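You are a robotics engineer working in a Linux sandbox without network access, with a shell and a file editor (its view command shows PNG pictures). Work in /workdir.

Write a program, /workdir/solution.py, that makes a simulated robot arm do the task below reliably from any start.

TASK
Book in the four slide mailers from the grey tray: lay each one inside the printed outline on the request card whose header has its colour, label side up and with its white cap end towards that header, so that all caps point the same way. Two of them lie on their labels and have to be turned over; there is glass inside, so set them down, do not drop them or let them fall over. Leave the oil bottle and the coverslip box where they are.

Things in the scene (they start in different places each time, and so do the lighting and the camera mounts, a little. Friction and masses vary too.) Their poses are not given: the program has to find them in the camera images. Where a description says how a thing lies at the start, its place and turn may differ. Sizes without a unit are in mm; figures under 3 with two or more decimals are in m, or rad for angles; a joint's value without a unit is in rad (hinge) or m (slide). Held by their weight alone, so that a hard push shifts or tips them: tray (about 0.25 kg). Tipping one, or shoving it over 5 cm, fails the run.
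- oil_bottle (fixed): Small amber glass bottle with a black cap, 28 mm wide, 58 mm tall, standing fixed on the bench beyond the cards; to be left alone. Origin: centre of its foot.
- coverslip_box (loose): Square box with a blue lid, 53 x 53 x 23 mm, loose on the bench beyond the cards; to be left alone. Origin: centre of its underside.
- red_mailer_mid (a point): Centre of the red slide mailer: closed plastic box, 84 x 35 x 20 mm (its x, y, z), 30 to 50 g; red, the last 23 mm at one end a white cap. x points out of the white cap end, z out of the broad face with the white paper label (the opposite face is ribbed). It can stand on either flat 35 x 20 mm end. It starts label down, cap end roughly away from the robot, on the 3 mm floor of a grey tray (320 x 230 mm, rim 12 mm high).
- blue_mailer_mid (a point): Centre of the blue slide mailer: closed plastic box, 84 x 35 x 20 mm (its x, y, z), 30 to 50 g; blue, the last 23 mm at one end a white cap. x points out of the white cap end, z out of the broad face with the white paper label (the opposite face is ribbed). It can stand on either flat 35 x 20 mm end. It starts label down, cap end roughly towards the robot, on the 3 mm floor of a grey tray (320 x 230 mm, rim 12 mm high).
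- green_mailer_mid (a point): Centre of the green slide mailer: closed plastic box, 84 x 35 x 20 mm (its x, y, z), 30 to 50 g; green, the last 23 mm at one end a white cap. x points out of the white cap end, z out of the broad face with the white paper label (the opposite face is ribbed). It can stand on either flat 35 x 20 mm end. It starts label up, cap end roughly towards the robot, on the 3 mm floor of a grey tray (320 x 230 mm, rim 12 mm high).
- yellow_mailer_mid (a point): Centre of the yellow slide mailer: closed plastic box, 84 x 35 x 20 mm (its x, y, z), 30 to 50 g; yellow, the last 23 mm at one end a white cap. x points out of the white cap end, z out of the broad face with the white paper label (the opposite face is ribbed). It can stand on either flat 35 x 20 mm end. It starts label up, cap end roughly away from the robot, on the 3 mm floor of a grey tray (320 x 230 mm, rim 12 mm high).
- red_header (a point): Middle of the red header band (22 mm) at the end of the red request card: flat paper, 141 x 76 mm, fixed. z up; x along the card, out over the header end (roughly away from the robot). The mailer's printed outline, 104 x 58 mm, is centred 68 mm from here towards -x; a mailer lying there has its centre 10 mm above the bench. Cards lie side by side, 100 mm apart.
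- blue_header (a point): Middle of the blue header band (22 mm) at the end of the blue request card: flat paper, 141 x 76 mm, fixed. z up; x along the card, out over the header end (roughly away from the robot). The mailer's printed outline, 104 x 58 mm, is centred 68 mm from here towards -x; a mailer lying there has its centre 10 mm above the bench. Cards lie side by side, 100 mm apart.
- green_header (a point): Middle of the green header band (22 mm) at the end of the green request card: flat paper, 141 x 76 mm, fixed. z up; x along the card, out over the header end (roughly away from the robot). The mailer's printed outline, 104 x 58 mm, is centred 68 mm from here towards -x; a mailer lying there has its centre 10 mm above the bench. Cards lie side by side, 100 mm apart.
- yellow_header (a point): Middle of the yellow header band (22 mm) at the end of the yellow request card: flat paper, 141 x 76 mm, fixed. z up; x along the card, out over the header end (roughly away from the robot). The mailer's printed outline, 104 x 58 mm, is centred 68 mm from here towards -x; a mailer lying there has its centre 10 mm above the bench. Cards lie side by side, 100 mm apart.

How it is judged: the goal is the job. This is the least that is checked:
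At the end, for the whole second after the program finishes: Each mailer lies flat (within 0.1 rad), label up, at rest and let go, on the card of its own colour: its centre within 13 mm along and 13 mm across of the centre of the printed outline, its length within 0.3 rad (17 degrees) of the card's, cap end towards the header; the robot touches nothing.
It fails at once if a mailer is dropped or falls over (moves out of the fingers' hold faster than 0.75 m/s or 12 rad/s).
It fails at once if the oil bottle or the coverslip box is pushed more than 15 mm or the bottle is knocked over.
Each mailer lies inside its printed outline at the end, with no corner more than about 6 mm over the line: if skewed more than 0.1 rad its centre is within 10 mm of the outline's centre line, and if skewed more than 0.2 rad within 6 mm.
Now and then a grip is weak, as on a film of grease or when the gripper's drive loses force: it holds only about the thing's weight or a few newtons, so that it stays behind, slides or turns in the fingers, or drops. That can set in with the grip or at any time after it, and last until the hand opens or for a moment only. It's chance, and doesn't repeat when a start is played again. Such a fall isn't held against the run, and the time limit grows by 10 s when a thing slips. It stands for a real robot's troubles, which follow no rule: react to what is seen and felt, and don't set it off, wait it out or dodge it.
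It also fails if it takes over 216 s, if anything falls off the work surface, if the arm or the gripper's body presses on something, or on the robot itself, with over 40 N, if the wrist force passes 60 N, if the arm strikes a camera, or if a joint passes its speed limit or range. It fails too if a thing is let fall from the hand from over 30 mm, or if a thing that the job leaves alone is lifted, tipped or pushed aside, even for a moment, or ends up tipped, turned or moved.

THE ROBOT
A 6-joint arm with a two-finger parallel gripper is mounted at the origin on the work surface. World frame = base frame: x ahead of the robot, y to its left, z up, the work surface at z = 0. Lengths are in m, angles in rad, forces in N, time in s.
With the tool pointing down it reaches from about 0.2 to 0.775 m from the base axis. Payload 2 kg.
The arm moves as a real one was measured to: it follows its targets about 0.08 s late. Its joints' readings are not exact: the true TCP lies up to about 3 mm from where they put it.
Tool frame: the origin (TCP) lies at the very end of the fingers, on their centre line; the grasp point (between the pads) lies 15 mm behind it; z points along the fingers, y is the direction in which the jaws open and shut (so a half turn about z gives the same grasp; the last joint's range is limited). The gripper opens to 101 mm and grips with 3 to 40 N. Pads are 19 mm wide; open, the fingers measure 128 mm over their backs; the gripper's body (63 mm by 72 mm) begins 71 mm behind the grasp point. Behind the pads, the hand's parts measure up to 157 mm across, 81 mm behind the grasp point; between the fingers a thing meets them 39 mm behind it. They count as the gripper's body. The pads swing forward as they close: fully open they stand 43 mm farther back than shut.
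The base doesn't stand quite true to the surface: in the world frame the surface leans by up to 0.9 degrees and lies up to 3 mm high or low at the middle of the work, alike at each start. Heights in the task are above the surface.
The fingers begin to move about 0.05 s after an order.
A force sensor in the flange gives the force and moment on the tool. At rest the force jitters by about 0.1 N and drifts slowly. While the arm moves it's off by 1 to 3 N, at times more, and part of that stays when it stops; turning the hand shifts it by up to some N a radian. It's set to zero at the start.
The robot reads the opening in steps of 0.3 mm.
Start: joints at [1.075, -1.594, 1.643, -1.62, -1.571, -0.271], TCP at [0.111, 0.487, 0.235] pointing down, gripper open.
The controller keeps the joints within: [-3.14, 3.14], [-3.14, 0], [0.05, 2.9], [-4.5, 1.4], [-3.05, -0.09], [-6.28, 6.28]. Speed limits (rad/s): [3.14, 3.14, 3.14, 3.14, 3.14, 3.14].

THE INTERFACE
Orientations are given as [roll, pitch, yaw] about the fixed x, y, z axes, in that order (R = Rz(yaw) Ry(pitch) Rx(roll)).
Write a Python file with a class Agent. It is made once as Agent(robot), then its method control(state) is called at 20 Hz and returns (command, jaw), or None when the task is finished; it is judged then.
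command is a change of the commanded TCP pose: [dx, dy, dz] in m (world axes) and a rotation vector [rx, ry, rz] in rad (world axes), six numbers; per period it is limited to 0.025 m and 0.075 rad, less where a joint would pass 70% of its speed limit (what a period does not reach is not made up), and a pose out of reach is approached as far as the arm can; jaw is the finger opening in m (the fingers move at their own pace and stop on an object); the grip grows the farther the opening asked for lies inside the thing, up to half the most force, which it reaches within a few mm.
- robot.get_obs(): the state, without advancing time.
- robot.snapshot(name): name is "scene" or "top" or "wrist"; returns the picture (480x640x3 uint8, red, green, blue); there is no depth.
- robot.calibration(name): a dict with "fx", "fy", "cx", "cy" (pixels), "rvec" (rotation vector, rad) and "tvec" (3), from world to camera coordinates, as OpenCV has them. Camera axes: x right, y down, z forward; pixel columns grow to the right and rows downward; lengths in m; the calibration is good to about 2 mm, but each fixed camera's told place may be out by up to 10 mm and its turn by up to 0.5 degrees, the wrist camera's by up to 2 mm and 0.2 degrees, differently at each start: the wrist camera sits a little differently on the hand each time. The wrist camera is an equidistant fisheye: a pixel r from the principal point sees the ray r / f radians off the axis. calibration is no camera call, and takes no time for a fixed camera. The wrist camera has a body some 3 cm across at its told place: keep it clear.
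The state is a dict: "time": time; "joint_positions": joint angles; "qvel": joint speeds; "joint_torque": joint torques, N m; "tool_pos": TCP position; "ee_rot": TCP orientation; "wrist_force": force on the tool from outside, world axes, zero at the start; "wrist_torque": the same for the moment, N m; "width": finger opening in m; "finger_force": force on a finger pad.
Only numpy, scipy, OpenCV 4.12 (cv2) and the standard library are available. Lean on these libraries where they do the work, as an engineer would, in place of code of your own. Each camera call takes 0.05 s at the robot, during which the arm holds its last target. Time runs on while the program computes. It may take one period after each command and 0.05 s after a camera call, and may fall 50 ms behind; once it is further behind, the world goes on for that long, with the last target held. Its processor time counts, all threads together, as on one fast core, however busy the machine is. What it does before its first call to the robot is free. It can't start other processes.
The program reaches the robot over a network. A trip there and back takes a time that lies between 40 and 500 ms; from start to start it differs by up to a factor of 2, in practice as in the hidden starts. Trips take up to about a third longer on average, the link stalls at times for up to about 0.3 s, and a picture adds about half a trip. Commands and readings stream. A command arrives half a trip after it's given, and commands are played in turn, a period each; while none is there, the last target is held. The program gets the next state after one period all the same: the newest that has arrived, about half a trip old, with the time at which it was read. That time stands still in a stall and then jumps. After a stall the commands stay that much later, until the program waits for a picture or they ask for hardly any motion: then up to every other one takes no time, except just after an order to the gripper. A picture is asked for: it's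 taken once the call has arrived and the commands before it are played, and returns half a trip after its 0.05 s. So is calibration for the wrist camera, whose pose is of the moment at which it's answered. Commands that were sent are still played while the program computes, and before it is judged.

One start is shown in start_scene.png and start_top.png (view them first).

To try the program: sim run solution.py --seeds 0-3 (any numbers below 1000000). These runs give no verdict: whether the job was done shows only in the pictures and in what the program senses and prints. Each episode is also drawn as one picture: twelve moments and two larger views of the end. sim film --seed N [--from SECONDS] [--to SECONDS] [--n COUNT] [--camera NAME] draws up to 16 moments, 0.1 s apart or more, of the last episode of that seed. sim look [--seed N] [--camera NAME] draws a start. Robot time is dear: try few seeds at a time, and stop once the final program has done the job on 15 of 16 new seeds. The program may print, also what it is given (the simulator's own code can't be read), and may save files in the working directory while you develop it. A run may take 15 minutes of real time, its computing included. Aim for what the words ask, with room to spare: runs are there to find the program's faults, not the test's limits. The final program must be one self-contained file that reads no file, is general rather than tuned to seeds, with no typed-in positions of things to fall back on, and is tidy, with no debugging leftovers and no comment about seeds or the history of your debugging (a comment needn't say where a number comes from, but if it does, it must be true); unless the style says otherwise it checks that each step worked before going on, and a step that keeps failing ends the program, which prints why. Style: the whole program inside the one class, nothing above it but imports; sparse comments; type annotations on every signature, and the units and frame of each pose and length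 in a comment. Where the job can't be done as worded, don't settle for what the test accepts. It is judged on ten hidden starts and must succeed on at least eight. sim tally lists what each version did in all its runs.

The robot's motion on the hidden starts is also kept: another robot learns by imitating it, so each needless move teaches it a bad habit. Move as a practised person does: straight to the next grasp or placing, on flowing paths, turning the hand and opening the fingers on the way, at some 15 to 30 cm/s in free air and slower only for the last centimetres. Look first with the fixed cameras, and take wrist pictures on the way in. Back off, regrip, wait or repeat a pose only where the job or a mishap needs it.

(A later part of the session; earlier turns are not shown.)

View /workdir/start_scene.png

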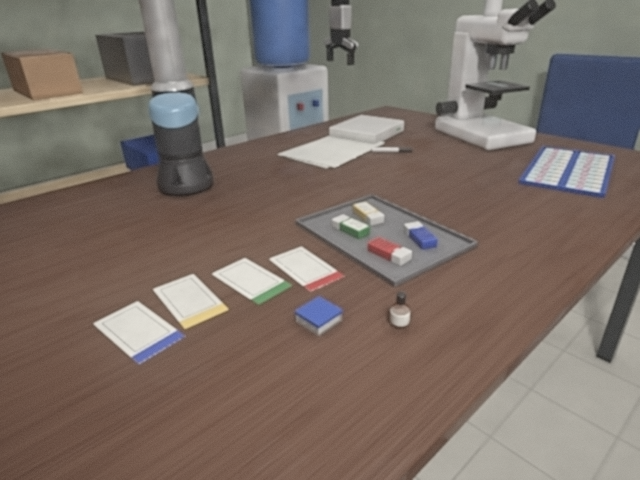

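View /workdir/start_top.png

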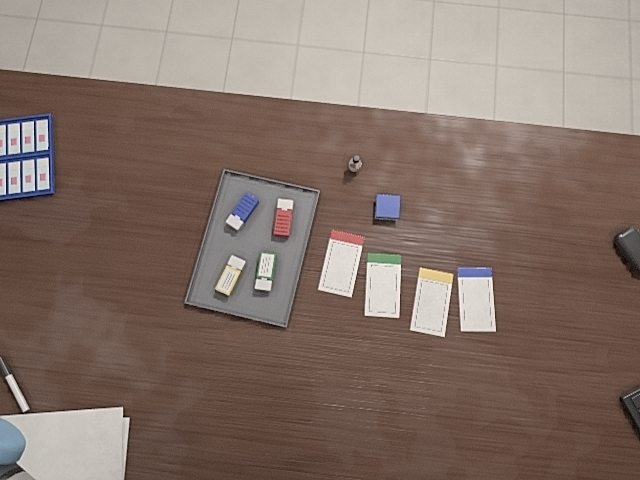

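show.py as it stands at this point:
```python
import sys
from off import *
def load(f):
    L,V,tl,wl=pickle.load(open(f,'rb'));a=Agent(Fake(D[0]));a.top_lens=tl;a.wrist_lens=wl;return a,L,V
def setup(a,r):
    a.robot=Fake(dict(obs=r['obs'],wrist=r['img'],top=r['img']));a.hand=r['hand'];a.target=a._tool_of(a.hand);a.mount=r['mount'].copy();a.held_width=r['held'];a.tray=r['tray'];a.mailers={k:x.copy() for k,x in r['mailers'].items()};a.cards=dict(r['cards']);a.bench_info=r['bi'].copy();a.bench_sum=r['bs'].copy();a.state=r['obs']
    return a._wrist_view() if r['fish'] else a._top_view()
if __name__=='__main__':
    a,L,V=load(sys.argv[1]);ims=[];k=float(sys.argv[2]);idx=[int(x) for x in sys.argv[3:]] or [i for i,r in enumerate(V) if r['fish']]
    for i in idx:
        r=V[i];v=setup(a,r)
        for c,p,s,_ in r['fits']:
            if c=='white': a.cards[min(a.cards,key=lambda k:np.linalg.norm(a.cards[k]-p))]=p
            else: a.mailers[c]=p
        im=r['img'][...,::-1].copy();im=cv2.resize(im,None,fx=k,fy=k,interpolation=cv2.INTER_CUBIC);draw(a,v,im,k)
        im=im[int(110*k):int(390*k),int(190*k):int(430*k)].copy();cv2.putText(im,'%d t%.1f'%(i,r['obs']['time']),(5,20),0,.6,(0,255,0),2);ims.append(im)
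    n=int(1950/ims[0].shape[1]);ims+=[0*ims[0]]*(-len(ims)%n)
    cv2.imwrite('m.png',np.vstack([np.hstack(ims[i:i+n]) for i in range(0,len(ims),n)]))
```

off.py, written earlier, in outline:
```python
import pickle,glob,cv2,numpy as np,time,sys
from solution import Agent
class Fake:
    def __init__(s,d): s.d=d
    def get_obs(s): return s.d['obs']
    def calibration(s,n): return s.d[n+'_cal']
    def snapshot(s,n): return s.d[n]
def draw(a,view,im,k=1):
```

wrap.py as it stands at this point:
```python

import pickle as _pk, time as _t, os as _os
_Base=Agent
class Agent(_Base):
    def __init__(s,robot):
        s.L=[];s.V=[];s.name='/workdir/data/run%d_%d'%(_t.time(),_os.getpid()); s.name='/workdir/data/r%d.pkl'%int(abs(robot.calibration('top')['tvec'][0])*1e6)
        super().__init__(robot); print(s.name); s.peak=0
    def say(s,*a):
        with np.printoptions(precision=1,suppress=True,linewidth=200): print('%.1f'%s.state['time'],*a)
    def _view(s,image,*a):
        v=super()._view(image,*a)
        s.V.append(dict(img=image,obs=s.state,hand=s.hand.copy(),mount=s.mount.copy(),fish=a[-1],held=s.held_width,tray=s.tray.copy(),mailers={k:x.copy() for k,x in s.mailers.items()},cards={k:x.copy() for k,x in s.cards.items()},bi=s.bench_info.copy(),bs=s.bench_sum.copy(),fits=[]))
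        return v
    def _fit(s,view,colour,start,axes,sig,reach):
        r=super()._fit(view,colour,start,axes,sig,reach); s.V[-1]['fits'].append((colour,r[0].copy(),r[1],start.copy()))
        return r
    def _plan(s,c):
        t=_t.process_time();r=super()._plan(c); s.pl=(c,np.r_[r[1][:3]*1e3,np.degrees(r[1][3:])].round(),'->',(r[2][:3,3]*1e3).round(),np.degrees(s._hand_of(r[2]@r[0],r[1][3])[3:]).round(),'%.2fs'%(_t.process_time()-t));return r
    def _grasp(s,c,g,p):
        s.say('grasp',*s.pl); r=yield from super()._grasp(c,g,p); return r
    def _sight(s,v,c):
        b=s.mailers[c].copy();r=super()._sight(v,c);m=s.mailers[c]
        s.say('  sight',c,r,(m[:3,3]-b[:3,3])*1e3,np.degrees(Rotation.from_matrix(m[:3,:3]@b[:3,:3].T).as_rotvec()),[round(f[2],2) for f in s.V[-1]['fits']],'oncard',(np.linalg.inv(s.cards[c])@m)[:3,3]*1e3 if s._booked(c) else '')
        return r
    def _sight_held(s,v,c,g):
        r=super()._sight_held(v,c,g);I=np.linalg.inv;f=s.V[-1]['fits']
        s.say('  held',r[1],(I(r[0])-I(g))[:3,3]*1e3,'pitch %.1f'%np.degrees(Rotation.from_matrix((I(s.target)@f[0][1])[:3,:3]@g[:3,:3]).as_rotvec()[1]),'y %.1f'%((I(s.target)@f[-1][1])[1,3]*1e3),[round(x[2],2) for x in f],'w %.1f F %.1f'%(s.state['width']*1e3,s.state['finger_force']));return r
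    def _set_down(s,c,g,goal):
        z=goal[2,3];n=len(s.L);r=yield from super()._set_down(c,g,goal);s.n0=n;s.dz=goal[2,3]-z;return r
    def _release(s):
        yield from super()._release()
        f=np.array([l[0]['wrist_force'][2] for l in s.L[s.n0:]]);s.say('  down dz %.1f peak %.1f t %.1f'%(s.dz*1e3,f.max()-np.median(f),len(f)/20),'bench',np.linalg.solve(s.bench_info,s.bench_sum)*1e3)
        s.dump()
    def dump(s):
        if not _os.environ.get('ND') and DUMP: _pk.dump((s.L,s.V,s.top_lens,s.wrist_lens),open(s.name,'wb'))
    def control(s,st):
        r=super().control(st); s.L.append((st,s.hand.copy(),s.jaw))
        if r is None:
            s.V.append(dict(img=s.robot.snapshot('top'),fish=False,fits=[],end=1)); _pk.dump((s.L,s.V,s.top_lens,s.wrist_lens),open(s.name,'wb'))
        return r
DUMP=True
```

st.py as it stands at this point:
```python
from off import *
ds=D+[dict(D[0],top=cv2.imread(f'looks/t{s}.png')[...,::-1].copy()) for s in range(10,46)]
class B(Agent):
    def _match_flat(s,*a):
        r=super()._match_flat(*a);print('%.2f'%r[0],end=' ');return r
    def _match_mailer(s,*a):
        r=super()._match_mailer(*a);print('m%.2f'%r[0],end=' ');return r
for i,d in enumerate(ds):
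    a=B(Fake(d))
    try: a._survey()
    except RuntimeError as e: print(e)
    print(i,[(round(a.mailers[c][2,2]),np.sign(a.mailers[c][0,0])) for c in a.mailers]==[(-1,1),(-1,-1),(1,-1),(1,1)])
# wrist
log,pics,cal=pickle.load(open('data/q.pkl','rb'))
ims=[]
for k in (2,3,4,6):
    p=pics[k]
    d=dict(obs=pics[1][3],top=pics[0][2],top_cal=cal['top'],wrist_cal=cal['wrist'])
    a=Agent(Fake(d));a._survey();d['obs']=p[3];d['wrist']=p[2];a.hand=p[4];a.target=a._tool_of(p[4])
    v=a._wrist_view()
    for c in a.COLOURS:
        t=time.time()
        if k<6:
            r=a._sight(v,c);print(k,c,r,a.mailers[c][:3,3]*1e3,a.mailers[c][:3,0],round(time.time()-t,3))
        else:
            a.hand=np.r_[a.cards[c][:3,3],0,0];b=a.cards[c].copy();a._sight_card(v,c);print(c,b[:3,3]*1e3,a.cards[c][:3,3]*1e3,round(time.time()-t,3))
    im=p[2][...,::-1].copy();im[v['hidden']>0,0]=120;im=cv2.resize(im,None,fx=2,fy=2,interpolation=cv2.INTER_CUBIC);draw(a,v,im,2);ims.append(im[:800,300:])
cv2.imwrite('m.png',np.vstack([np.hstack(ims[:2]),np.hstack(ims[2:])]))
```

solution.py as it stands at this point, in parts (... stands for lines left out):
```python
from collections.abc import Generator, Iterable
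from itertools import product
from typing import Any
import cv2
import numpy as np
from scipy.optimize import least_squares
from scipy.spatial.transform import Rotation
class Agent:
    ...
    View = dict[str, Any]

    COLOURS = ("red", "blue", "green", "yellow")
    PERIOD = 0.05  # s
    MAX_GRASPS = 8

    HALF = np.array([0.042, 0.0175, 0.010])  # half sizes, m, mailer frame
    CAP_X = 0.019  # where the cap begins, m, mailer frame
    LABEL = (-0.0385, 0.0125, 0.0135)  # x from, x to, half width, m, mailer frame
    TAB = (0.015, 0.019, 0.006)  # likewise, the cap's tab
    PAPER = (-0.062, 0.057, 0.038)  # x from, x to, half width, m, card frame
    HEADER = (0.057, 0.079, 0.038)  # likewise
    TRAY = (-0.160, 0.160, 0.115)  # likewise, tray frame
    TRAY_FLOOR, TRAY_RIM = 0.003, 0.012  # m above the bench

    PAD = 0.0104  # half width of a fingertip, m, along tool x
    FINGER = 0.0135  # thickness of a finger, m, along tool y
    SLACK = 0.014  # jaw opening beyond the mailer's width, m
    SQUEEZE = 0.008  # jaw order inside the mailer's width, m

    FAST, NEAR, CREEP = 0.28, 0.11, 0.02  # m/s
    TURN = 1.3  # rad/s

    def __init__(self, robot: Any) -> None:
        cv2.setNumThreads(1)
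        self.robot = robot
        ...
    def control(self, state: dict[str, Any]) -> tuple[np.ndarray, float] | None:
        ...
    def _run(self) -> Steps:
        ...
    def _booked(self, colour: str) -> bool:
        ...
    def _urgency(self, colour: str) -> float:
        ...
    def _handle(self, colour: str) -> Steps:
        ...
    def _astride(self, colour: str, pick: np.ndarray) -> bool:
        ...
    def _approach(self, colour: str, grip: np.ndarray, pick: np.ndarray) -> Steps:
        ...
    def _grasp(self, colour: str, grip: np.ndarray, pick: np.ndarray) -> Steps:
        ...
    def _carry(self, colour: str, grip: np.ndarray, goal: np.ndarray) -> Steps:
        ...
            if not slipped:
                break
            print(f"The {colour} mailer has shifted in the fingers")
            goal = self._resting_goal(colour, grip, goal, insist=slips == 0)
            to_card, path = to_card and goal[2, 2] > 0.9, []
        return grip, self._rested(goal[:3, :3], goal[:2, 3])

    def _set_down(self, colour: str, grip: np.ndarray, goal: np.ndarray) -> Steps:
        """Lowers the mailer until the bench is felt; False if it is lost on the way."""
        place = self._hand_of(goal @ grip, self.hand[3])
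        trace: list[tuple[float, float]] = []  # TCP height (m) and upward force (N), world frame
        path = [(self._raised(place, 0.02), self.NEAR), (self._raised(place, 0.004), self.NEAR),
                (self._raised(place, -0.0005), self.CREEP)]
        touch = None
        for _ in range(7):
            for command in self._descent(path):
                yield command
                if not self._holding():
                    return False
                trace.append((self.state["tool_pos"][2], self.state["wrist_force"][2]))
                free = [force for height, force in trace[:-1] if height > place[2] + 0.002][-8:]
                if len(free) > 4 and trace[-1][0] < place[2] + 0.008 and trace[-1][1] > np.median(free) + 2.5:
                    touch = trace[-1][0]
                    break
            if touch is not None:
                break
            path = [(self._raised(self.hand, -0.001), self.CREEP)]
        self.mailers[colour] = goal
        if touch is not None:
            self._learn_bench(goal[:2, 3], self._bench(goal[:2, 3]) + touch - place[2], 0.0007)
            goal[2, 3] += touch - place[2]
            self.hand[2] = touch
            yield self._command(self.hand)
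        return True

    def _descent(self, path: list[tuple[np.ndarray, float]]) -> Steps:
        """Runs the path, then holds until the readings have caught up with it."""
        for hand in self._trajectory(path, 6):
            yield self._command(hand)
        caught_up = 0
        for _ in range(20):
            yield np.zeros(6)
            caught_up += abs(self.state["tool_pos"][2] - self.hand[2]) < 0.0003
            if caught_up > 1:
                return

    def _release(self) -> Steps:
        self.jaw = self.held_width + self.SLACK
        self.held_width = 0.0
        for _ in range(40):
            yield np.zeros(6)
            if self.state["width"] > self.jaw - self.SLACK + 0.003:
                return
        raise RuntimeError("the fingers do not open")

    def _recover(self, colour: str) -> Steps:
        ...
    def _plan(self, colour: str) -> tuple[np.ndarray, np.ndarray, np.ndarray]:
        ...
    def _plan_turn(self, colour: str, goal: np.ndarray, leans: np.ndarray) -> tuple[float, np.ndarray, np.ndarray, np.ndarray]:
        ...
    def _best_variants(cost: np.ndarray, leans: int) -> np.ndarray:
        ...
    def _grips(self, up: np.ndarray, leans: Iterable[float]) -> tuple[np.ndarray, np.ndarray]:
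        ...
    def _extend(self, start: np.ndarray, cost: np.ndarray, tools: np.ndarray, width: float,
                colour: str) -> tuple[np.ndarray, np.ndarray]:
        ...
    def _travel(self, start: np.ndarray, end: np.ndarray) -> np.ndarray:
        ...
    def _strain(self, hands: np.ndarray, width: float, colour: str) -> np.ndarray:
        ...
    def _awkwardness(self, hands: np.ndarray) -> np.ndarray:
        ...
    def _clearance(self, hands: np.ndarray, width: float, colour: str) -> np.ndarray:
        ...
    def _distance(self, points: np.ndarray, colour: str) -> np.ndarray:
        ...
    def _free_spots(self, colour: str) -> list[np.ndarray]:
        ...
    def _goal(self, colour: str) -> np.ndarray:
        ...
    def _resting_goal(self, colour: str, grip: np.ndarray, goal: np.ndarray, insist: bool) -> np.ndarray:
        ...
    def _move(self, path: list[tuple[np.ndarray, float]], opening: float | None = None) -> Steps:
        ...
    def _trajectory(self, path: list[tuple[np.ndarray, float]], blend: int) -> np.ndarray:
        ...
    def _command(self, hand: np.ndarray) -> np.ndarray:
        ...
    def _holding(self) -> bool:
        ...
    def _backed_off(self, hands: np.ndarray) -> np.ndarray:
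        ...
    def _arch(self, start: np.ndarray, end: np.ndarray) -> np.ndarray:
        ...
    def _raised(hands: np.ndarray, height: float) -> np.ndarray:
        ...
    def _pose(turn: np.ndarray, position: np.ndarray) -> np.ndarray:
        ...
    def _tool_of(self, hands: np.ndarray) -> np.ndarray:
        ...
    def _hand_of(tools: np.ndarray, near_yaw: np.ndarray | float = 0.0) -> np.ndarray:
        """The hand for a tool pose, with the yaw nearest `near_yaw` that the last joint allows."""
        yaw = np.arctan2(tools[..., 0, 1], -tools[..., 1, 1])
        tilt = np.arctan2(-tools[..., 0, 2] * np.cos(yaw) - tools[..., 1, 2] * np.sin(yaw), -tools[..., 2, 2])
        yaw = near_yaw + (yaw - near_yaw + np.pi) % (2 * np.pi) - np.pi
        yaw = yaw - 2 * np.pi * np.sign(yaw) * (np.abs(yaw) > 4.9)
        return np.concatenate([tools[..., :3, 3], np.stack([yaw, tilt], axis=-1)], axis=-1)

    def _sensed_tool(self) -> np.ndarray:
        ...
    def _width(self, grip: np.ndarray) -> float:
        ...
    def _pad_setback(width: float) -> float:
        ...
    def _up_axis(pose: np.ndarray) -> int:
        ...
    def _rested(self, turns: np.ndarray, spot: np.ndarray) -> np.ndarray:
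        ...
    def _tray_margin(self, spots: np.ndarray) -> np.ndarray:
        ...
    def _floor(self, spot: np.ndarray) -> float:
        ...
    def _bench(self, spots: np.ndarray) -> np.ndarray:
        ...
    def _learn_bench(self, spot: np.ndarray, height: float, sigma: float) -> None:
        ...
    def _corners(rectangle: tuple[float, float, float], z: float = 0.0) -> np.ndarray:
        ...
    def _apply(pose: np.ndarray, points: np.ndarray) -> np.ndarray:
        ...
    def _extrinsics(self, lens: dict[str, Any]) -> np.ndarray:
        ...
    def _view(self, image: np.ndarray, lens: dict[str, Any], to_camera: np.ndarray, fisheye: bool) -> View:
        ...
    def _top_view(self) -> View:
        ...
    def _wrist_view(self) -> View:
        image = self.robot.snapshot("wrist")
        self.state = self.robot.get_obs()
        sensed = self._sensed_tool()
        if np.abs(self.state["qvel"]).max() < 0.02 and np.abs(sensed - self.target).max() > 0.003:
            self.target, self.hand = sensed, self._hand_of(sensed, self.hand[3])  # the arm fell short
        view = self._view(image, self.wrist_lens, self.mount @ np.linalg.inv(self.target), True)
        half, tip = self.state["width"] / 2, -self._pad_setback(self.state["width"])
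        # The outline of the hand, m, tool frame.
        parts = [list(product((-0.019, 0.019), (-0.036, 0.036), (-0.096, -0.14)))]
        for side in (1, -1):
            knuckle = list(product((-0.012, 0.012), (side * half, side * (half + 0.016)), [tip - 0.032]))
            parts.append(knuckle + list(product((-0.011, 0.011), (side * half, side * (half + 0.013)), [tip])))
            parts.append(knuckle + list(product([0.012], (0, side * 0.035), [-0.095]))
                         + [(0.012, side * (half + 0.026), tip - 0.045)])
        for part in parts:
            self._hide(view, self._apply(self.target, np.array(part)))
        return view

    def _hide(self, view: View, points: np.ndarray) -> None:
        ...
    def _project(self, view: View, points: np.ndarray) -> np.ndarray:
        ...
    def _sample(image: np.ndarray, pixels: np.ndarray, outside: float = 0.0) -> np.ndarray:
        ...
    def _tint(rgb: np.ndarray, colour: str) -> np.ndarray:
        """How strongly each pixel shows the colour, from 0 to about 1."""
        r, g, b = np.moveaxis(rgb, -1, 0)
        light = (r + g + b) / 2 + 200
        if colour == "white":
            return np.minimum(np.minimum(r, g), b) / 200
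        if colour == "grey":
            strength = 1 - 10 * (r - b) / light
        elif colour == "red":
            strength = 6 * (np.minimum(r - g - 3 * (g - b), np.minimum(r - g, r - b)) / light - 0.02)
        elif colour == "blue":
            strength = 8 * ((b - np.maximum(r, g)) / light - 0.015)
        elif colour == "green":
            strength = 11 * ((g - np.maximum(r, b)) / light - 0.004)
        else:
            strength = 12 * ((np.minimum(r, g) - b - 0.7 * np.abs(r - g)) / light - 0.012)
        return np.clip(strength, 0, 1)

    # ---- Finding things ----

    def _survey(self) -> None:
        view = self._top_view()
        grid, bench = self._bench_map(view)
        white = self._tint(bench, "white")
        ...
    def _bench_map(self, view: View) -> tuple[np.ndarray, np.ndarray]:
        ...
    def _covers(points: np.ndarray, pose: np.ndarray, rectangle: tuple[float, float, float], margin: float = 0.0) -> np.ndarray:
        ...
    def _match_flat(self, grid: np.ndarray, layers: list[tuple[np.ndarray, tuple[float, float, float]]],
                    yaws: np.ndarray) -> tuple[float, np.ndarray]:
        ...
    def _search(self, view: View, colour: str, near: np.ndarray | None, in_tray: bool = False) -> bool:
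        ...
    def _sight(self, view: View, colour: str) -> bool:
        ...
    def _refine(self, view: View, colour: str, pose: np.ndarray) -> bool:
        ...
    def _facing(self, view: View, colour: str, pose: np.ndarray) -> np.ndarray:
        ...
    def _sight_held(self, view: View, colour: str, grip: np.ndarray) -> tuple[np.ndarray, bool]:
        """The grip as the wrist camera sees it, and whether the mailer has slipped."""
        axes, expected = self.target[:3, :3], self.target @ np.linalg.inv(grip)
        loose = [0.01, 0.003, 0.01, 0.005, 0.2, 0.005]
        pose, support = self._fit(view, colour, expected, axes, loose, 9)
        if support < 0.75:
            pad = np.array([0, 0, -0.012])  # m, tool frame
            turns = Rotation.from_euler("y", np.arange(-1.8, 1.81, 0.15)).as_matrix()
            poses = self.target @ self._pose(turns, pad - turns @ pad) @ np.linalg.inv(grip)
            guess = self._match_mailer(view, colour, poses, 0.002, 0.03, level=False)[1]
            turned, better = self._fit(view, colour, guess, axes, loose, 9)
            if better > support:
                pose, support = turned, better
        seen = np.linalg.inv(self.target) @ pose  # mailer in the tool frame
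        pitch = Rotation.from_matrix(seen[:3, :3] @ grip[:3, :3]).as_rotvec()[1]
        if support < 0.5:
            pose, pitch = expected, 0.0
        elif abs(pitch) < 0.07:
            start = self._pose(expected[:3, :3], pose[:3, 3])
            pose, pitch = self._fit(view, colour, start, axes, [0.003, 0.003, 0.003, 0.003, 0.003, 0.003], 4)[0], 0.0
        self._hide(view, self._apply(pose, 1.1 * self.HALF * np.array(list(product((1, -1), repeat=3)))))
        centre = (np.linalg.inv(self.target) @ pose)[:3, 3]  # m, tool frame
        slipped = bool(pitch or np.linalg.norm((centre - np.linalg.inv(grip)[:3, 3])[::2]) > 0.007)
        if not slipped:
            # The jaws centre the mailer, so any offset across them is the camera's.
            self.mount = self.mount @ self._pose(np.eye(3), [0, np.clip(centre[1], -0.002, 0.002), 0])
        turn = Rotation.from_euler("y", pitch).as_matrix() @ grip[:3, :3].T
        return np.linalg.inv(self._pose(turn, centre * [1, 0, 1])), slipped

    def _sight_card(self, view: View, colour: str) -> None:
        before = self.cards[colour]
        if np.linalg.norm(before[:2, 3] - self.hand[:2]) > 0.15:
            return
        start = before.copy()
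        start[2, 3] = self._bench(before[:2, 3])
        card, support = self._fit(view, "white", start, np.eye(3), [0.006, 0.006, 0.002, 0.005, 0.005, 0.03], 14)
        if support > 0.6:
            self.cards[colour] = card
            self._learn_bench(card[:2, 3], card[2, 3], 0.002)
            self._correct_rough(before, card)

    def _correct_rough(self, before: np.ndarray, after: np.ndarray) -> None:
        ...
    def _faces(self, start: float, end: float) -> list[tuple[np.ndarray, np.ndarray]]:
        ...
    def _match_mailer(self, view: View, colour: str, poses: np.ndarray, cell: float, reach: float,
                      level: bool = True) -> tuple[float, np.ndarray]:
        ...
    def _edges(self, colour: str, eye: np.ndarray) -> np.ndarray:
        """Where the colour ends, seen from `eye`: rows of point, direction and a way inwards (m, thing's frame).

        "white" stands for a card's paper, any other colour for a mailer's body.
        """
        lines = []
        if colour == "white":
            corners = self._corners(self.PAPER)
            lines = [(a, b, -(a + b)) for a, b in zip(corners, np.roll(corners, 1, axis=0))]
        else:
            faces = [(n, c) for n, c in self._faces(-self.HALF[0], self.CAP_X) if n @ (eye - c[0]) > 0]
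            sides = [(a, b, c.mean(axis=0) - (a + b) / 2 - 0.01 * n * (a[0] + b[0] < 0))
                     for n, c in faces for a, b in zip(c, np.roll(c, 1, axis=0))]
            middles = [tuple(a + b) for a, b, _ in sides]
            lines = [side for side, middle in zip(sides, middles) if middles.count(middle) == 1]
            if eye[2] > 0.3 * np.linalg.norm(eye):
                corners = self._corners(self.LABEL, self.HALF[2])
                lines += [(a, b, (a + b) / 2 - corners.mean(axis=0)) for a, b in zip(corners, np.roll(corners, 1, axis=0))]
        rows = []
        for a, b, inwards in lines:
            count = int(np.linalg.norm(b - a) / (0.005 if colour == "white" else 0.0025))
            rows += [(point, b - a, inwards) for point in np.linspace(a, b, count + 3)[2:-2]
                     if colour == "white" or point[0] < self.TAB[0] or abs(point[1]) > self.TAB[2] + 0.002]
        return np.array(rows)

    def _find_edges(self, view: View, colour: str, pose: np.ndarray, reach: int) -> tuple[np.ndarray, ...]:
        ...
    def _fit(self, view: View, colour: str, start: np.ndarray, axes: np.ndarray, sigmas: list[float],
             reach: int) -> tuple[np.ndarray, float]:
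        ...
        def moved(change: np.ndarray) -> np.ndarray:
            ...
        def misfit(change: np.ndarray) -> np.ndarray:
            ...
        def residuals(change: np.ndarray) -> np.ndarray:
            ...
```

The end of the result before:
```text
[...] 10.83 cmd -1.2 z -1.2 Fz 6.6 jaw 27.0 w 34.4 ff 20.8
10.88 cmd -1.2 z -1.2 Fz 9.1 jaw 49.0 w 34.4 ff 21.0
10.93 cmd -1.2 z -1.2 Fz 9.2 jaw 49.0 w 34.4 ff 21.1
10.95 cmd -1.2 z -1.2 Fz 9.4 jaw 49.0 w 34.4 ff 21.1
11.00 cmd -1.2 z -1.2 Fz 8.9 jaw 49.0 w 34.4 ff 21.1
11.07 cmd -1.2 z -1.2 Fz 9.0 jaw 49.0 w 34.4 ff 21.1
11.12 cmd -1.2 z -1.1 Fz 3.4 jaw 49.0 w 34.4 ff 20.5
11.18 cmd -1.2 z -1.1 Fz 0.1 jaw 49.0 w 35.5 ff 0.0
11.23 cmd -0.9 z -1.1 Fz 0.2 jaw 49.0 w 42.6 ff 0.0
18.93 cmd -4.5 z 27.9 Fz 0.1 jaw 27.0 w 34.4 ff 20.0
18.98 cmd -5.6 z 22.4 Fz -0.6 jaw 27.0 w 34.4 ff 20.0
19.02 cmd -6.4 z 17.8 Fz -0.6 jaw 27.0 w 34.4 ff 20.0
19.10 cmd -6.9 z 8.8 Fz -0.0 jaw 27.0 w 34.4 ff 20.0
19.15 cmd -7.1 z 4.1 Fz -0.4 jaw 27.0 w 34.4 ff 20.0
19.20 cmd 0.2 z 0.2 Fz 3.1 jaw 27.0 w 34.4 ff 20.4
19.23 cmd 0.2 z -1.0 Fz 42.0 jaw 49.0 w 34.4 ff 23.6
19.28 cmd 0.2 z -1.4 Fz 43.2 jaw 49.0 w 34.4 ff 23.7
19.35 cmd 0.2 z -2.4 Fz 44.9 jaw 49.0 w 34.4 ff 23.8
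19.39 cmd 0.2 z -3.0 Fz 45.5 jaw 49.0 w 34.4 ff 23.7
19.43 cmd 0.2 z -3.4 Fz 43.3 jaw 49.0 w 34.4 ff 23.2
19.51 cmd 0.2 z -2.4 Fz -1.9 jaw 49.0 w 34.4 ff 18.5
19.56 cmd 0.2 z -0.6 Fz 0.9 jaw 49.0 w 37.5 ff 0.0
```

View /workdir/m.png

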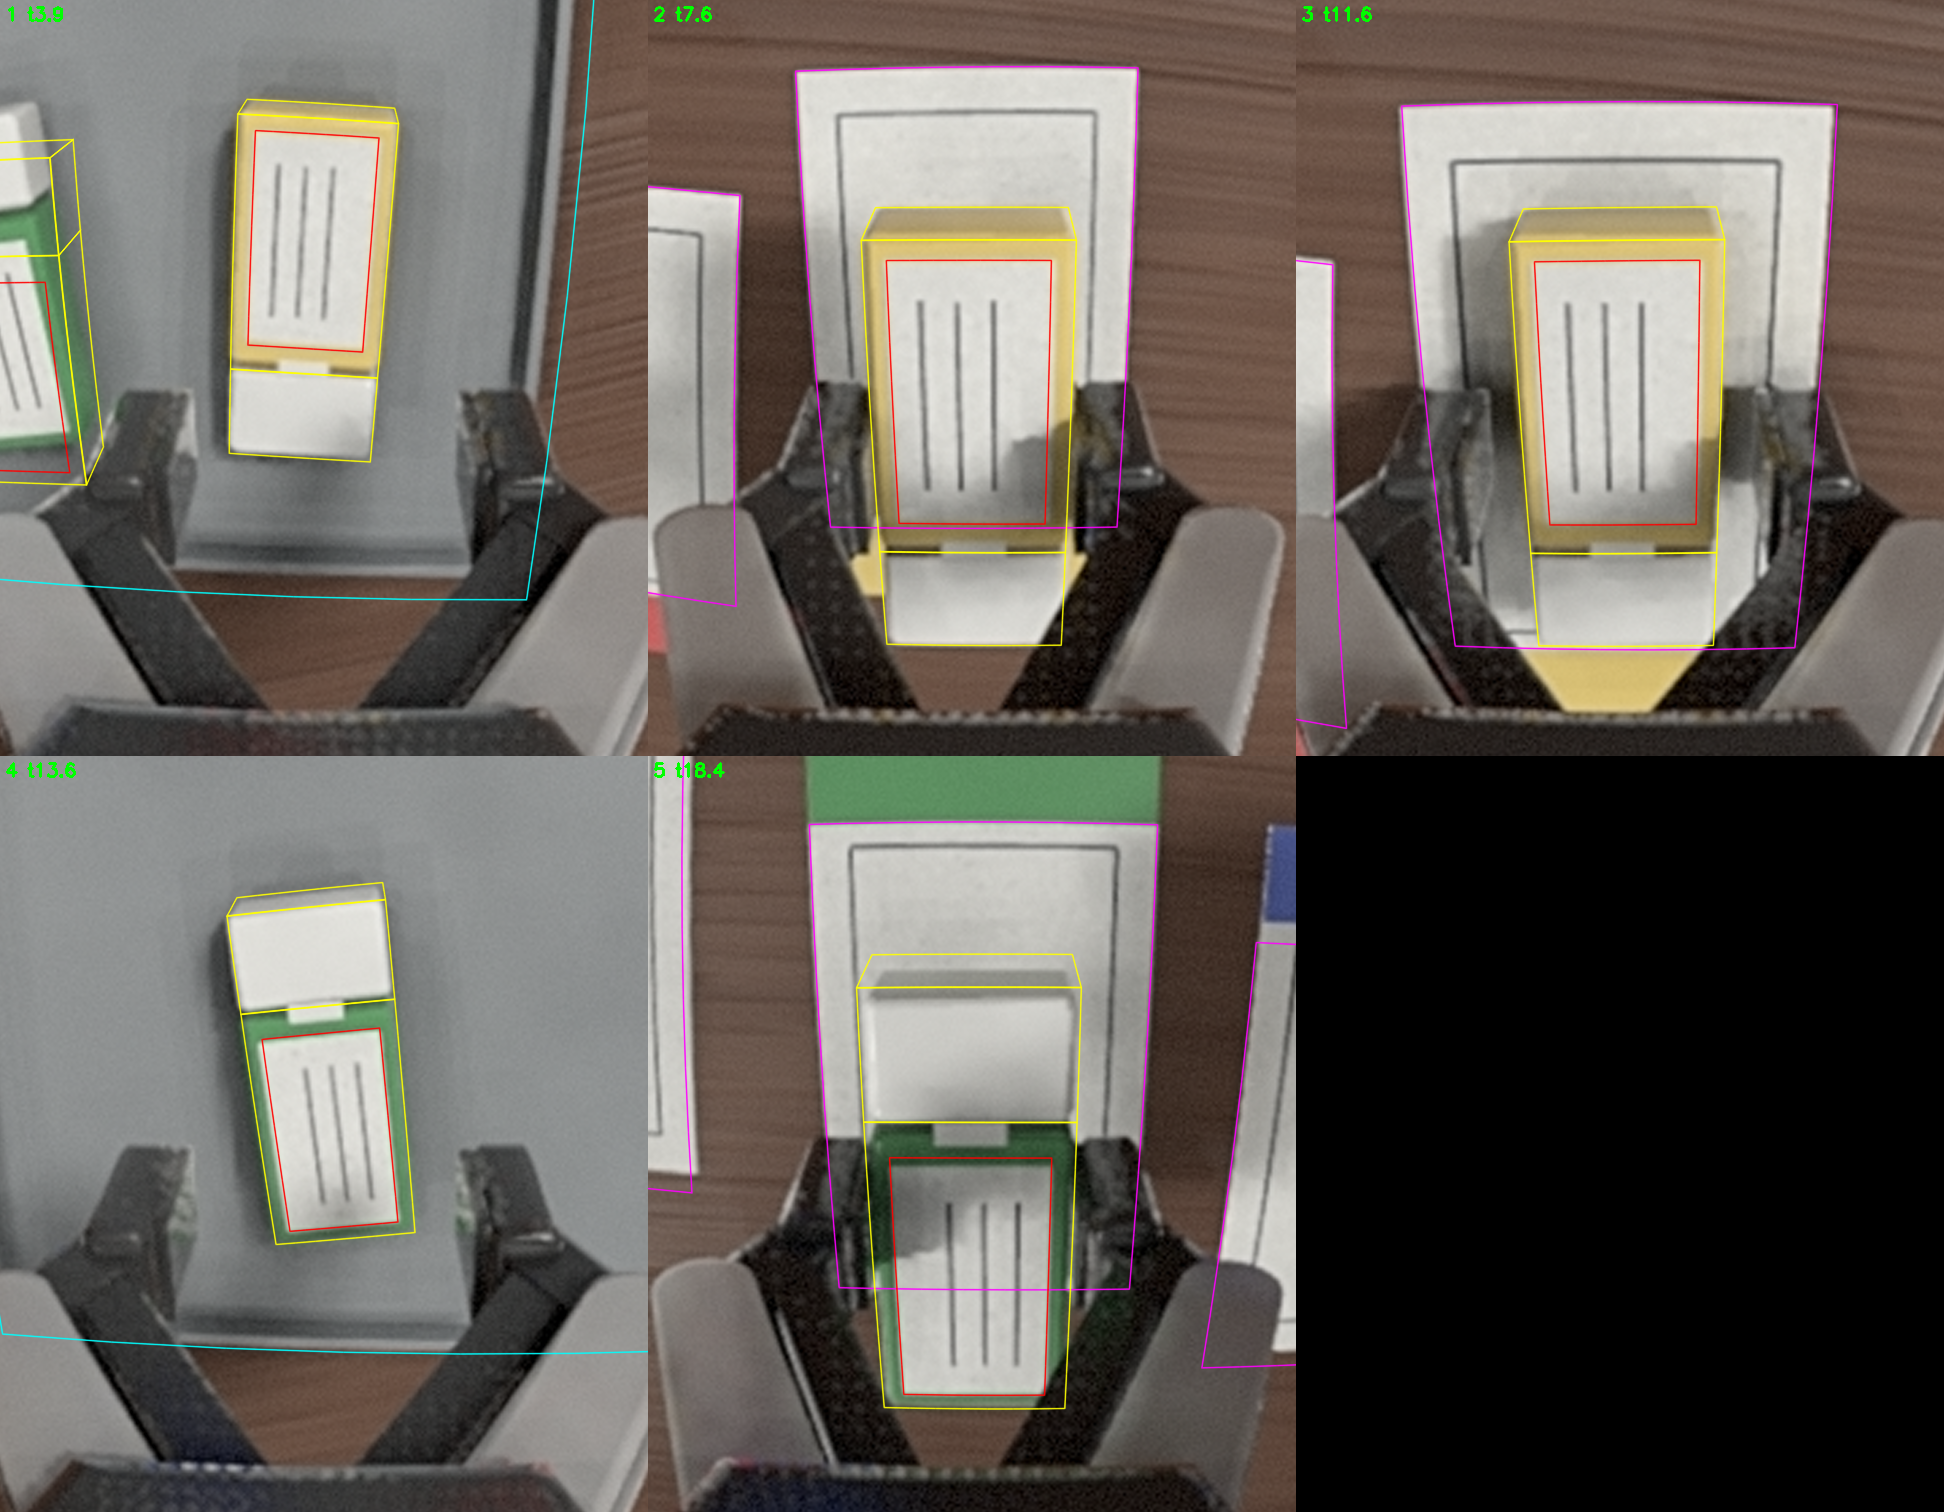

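```bash
cd /workdir; cat > st.py <<'E'
from show import *
a,L,V=load('data/r4254.pkl');ims=[]
for i in (1,4,2,3):
    r=V[i];v=setup(a,r);p=[f for f in r['fits'] if f[0]!='white'][-1][1].copy()
    z=-.002+.0095*(p[0,3]-.55)-.0033*(p[1,3]-.08)+.013
    if i==3: z-=.003
    if i==2: z=r['hand'][2]+.0094
    print(i,p[2,3],z)
    e=v['eye'];p[:3,3]=e+(p[:3,3]-e)*(z-e[2])/(p[2,3]-e[2])
    X,Y=np.meshgrid(np.arange(-50,50,.1)*1e-3,np.arange(-22,22,.1)*1e-3)
    im=a._sample(v['image'],a._project(v,a._apply(p,np.stack([X,Y,0*X+.01],-1))))
    g=im[...,2]
    from scipy.signal import find_peaks
    for nm,prof,o in (('x',im[110:140].mean(0),-50),('y',im[:,220:260].mean(1),-22),('ycap',im[:,760:860].mean(1),-22)):
        d=np.linalg.norm(np.gradient(cv2.GaussianBlur(prof,(1,0),0.01,sigmaY=3),axis=0),axis=1);print(nm,(find_peaks(d,prominence=.8)[0]*.1+o).round(1))
    im=im[...,::-1].astype(np.uint8).copy()
    for x in range(0,1000,100): cv2.line(im,(x,0),(x,20),(0,0,255))
    ims.append(im)
r=V[5];v=setup(a,r);im=r['img'][...,::-1].copy();im[v['hidden']>0,2]=160
im=cv2.resize(im[200:420,180:430],(1000,880))
cv2.imwrite('m.png',np.hstack([np.vstack(ims[:2]),im]))
E
python3 st.py
cat > t1.py <<'E'
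_B2=Agent
class Agent(_B2):
    def _carry(s,c,g,goal):
        yield from s._move([(s._raised(s.hand,.004),.1)])
        for j in (.031,.032,.033,.0335,.034,.0343,.0346,.0349):
            s.jaw=j
            for i in range(14): yield np.zeros(6)
            print(j,s.state['width'],s.state['finger_force'])
        raise RuntimeError('x')
E
sh dev.sh 1 t1.py
```

View /workdir/m.png

```text
1 0.010403726871971247 0.011093011214263896
x [-49.  -45.3 -42.7 -38.4 -31.3   5.   11.6  16.6  18.7  41.3  43.7]
y [-21.4 -17.5 -13.8  -8.7  -7.4  -2.7  -1.4   0.4   3.3   4.6  13.9  17.6]
ycap [-21.4 -17.6  17.1  20.6]
4 0.01050335967734925 0.011126885688145469
x [-41.  -38.3 -31.4  12.1  18.1  20.   41.9  45.   48.9]
y [-17.4 -13.8  -8.3  -7.   -2.4  -1.    3.6   5.   14.4  17.   20.6]
ycap [-18.4 -16.8  17.8  19.5]
2 0.054658585594695906 0.057933372201454475
x [-46.6 -42.3 -40.6 -37.9 -31.   -1.3   3.6   6.9  12.   17.1  19.5  41.1  42.8]
y [-20.4 -19.4 -17.1 -15.9 -13.6  -8.4  -7.4  -2.4  -1.4   0.5   2.2   3.5   4.5  14.   17.2  19.3  20.3]
ycap [-21.1 -16.9 -15.7  17.4]
3 0.005303136806739706 0.00837102040605529
x [-49.5 -46.7 -42.4 -40.5 -37.9 -30.9  -1.1   3.2   5.2  11.9  17.4  19.3  42.1]
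y [-16.1 -13.8  -8.7  -7.6  -2.7  -1.6   0.3   1.9   3.3   4.3  13.8  17.2  21.1]
ycap [-20.7 -16.3  15.2  16.7  21.2]
seed 1: ran (13.04 s, 0.43 s of it while the program computed)
  peaks (forces smoothed over 0.04 s; joint_speed as a share of its limit): {'wrist_N': 4.42, 'joint_speed': 0.24}
  printed:
    /workdir/data/r22530.pkl
    3.7   sight yellow True [  9.5 -14.7  -4.2] [-0.  -0.1 -0.1] [0.92] oncard 
    3.7 grasp yellow [431.  33.   0.  -0.  -0.] -> [ 536. -153.    7.] [ 0. -0.] 0.00s
    0.031 0.03408 20.201049149036407
    0.032 0.03408 20.200939178466797
    0.033 0.03408 20.20082652568817
    0.0335 0.03408 20.200829207897186
    0.034 0.034364000000000006 14.236372858285904
    0.0343 0.034648000000000005 10.016840547323227
    0.0346 0.034648000000000005 5.774180218577385
    0.0349 0.034932000000000005 1.4964108355343342
    Stopping: x
seed 1 drawn, picture: /workdir/pics/film_12_1.png
1 run
```

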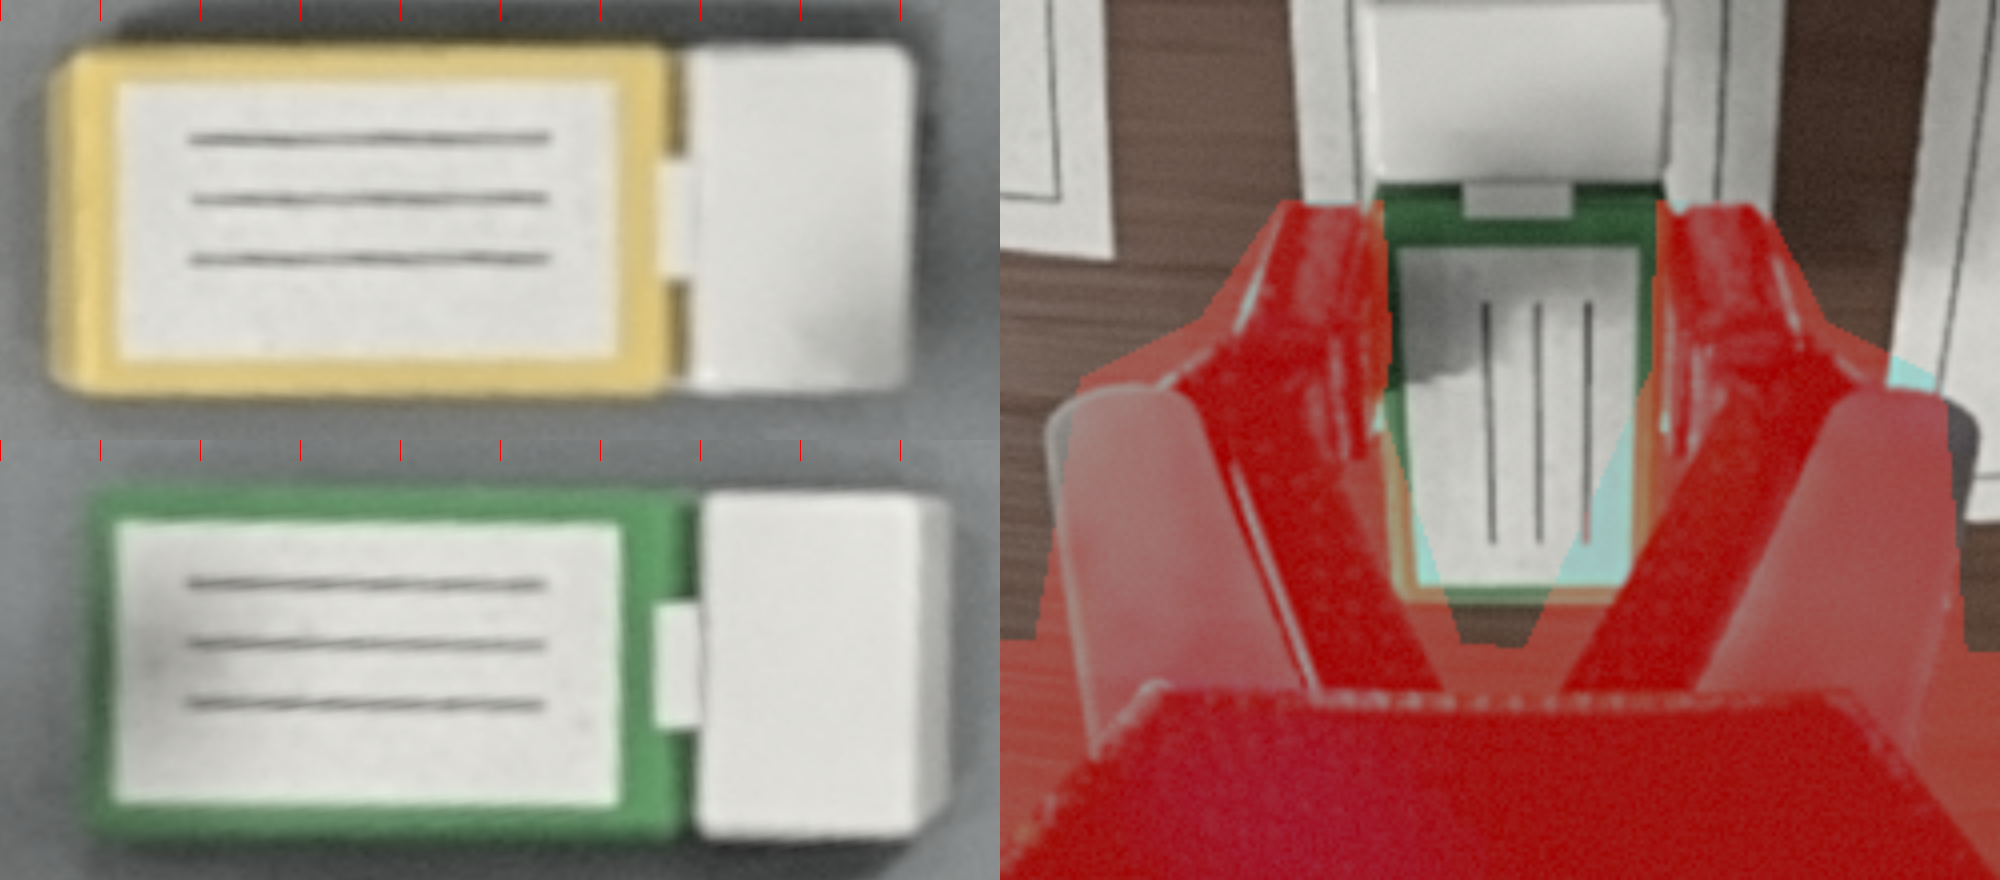

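```bash
cd /workdir; cat > ed.py <<'E'
class Ed:
    def __init__(s): s.s=open('solution.py').read()
    def r(s,a,b):
        assert s.s.count(a)==1,(s.s.count(a),a); s.s=s.s.replace(a,b)
    def span(s,a,b,new):
        i=s.s.index(a);j=s.s.index(b,i);s.s=s.s[:i]+new+s.s[j:]
    def save(s): open('solution.py','w').write(s.s)
E
python3 - <<'E'
from ed import Ed
e=Ed()
e.r("LABEL = (-0.0385, 0.0125, 0.0135)","LABEL = (-0.038, 0.012, 0.014)")
e.r("    CAP_X = 0.019 ","    ROUNDING = 0.0015  # radius of the mailer's edges, m\n    CAP_X = 0.019 ")
e.r("    SQUEEZE = 0.008  # jaw order inside the mailer's width, m\n","    SQUEEZE = 0.008  # jaw order inside the mailer's width for carrying, m\n    EASE = 0.0005  # the same for setting down, where the mailer should give way in the fingers, m\n")
e.r('''        return np.concatenate([tools[..., :3, 3], np.stack([yaw, tilt], axis=-1)], axis=-1)''','''        return np.stack(np.broadcast_arrays(*np.moveaxis(tools[..., :3, 3], -1, 0), yaw, tilt), axis=-1)''')
e.span("    def _set_down","    def _release",'''    def _set_down(self, colour: str, grip: np.ndarray, goal: np.ndarray) -> Steps:
        """Lowers the mailer in an eased grip until the bench is felt; False if it is lost on the way."""
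        place = self._hand_of(goal @ grip, self.hand[3])
        hands = list(self._trajectory([(self._raised(place, 0.02), self.NEAR), (self._raised(place, 0.005), self.NEAR),
                                       (self._raised(place, 0.001), self.CREEP)], 6))
        forces: list[float] = []  # upward, N, world frame
        height = self.state["tool_pos"][2]  # of the TCP as last read, m, world frame
        for _ in range(len(hands) + 80):
            if self.hand[2] < place[2] + 0.025:
                self.jaw = self.held_width - self.EASE
            # The readings come late, so the last stretch stays a short lead ahead of them.
            lead = np.clip(self.hand[2] - (height - 0.0022), 0, 0.0004)
            yield self._command(hands.pop(0) if hands else self._raised(self.hand, -lead))
            if not self._holding():
                return False
            height, force = self.state["tool_pos"][2], self.state["wrist_force"][2]
            if height < place[2] + 0.008 and len(forces) > 4 and force > np.median(forces[-10:]) + 2.2:
                self._learn_bench(goal[:2, 3], self._bench(goal[:2, 3]) + height - place[2], 0.0015)
                break
            if height < place[2] - 0.008:
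                break
            forces.append(force)
        goal[2, 3] += height - place[2]
        self.mailers[colour] = goal
        return True

''')
e.span("        for side in (1, -1):\n            knuckle","        for part in parts:",'''        for side in (1, -1):
            parts.append(list(product((-0.011, 0.011), (side * half, side * (half + 0.014)), (tip, tip - 0.03))))
            parts.append([(0.012, side * y, z) for y, z in ((half + 0.002, tip - 0.03), (half + 0.029, tip - 0.034),
                                                            (0.006, -0.095), (0.045, -0.095))])
''')
e.span("        lines = []\n        if colour == \"white\":","        rows = []",'''        if colour == "white":
            corners = self._corners(self.PAPER)
            lines = [(a, b, -(a + b)) for a, b in zip(corners, np.roll(corners, 1, axis=0))]
        else:
            faces = [c for normal, c in self._faces(-self.HALF[0], self.CAP_X) if normal @ (eye - c[0]) > 0]
            sides = [(a, b) for c in faces for a, b in zip(c, np.roll(c, 1, axis=0))]
            middles = [tuple(a + b) for a, b in sides]
            lines = []
            for (a, b), middle in zip(sides, middles):
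                if a[0] == b[0] == self.CAP_X:
                    lines.append((a, b, np.array([-0.01, 0, 0])))
                elif middles.count(middle) == 1:
                    corner = np.sign(a) * (a == b)
                    out = np.cross(b - a, eye - a)
                    out *= np.copysign(1, out @ corner) / np.linalg.norm(out)
                    lines.append((*(np.array([a, b]) + self.ROUNDING * (out - corner)), -0.01 * out))
            if eye[2] > 0.3 * np.linalg.norm(eye):
                corners = self._corners(self.LABEL, self.HALF[2])
                lines += [(a, b, (a + b) / 2 - corners.mean(axis=0)) for a, b in zip(corners, np.roll(corners, 1, axis=0))]
''')
e.span("        seen = np.linalg.inv(self.target) @ pose","    def _sight_card",'''        seen = np.linalg.inv(self.target) @ pose  # mailer in the tool frame
        pitch = Rotation.from_matrix(seen[:3, :3] @ grip[:3, :3]).as_rotvec()[1]
        shift = axes @ ((seen - np.linalg.inv(grip))[:3, 3] * [1, 0, 1])  # m, world frame
        ray = expected[:3, 3] - view["eye"]
        across = np.linalg.norm(np.cross(shift, ray)) / np.linalg.norm(ray)  # depth is the less certain part
        slipped = bool(support > 0.5 and (abs(pitch) > 0.1 or across > 0.004 or np.linalg.norm(shift) > 0.009))
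        if slipped:
            turn = Rotation.from_euler("y", pitch).as_matrix() @ grip[:3, :3].T
            grip = np.linalg.inv(self._pose(turn, seen[:3, 3] * [1, 0, 1]))
        elif support > 0.75:
            # The jaws centre the mailer, so any offset across them is the camera's.
            self.mount = self.mount @ self._pose(np.eye(3), [0, np.clip(seen[1, 3], -0.002, 0.002), 0])
        self._hide(view, self._apply(pose, 1.1 * self.HALF * np.array(list(product((1, -1), repeat=3)))))
        return grip, slipped

''')
e.r("self._learn_bench(card[:2, 3], card[2, 3], 0.002)","self._learn_bench(card[:2, 3], card[2, 3], 0.0015)")
e.save()
s=open('wrap.py').read()
s=s.replace("r=super()._sight_held(v,c,g);I=np.linalg.inv;f=s.V[-1]['fits']","r=super()._sight_held(v,c,g);I=np.linalg.inv;f=s.V[-1]['fits'];s.V[-1]['grip']=g").replace("(I(r[0])-I(g))[:3,3]*1e3","(I(s.target)@f[-1][1]-I(g))[:3,3]*1e3").replace("'y %.1f'%((I(s.target)@f[-1][1])[1,3]*1e3),","")
s=s.replace("s.dz=goal[2,3]-z;","s.dz=goal[2,3]-z;s.ff=s.state['finger_force'];").replace("'bench',","'ff %.1f'%s.ff,'bench',")
open('wrap.py','w').write(s)
E
cat > st.py <<'E'
from show import *
a,L,V=load('data/r4254.pkl')
for i in range(1,6):
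    r=V[i];v=setup(a,r);c,p,_,s0=[f for f in r['fits'] if f[0]!='white'][0]
    q,s=a._fit(v,c,s0,np.eye(3),[.02,.02,.02,.003,.003,.2],8);print(i,c,s0[:3,3]*1e3,q[:3,3]*1e3,s)
log,pics,cal=pickle.load(open('data/q.pkl','rb'))
for k in (2,3,4):
    p=pics[k]
    d=dict(obs=pics[1][3],top=pics[0][2],top_cal=cal['top'],wrist_cal=cal['wrist'])
    a=Agent(Fake(d));a._survey();d['obs']=p[3];d['wrist']=p[2];a.hand=p[4];a.target=a._tool_of(p[4])
    v=a._wrist_view()
    for c in a.COLOURS:
        r=a._sight(v,c);q,s=a._fit(v,c,a.mailers[c],np.eye(3),[.02,.02,.02,.003,.003,.2],4);print(k,c,r,q[:3,3]*1e3,q[:3,0],s)
E
python3 st.py
cat > pl.py <<'E'
from off import *
ds=D+[dict(D[0],top=cv2.imread(f'looks/t{s}.png')[...,::-1].copy()) for s in range(10,46)]
for i,d in enumerate(ds):
    a=Agent(Fake(d));a._survey();out=[]
    if i==27: print(a.mailers)
    while todo:=[c for c in a.COLOURS if not a._booked(c)]:
        c=min(todo,key=a._urgency);t=time.time()
        try: g,p,goal=a._plan(c)
        except RuntimeError as e: out.append(str(e));break
        t=time.time()-t;h=a._hand_of(goal@g,p[3]);w=a._width(g)
        out.append('%s %d/%d>%d/%d%s s%.1f,%.1f'%(c[0],*np.degrees(p[3:]),*np.degrees(h[3:]),' (%.2f,%.2f)'%tuple(h[:2]) if abs(goal[2,0])>.9 else '',a._strain(p,w,c),a._strain(h,w,c)));a.hand=h;a.mailers[c]=goal
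        if t>.03: T=t
    print(i,' | '.join(out).replace(' s0.0,0.0',''),'%.2f'%T)
E
python3 pl.py
```

```text
1 yellow [635.375 297.923  13.   ] [635.105 297.539  10.444] 1.0
2 yellow [543.888 -48.099  56.892] [543.25  -46.173  56.199] 0.9494949494949495
3 yellow [544.604 -48.563   5.638] [543.881 -48.214   6.4  ] 0.9562043795620438
4 green [612.581 220.688   9.649] [611.854 221.733  12.399] 1.0
5 green [ 543.647 -251.947   52.652] [ 544.72  -251.989   54.679] 0.9130434782608695
2 red True [484.467 321.661   8.934] [ 0.979  0.206 -0.   ] 0.8860759493670886
2 blue True [452.342 222.283   5.035] [-0.959  0.285  0.001] 0.9692307692307692
2 green True [614.55  218.642  12.185] [-0.988  0.151  0.   ] 1.0
2 yellow True [636.808 293.099  10.111] [ 0.944 -0.331  0.001] 1.0
3 red False [491.256 322.906   7.81 ] [ 0.974  0.227 -0.   ] 0.6785714285714286
3 blue True [455.449 225.074  12.107] [-0.958  0.288  0.   ] 0.8979591836734694
3 green True [612.826 219.681  16.288] [-0.99   0.139 -0.004] 0.9927007299270073
3 yellow True [637.161 293.824  12.238] [ 0.945 -0.326  0.001] 1.0
4 red True [472.712 321.705   5.249] [ 0.976  0.219 -0.004] 0.7721518987341772
4 blue True [449.835 222.918   8.789] [-0.959  0.284  0.002] 0.9873417721518988
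4 green True [612.233 218.351   9.792] [-0.989  0.15   0.001] 1.0
4 yellow True [632.918 293.929   8.146] [ 0.945 -0.328  0.001] 1.0
Traceback (most recent call last):
  File "/workdir/pl.py", line 13, in <module>
    print(i,' | '.join(out).replace(' s0.0,0.0',''),'%.2f'%T)
                                                           ^
NameError: name 'T' is not defined. Did you mean: 't'?
```

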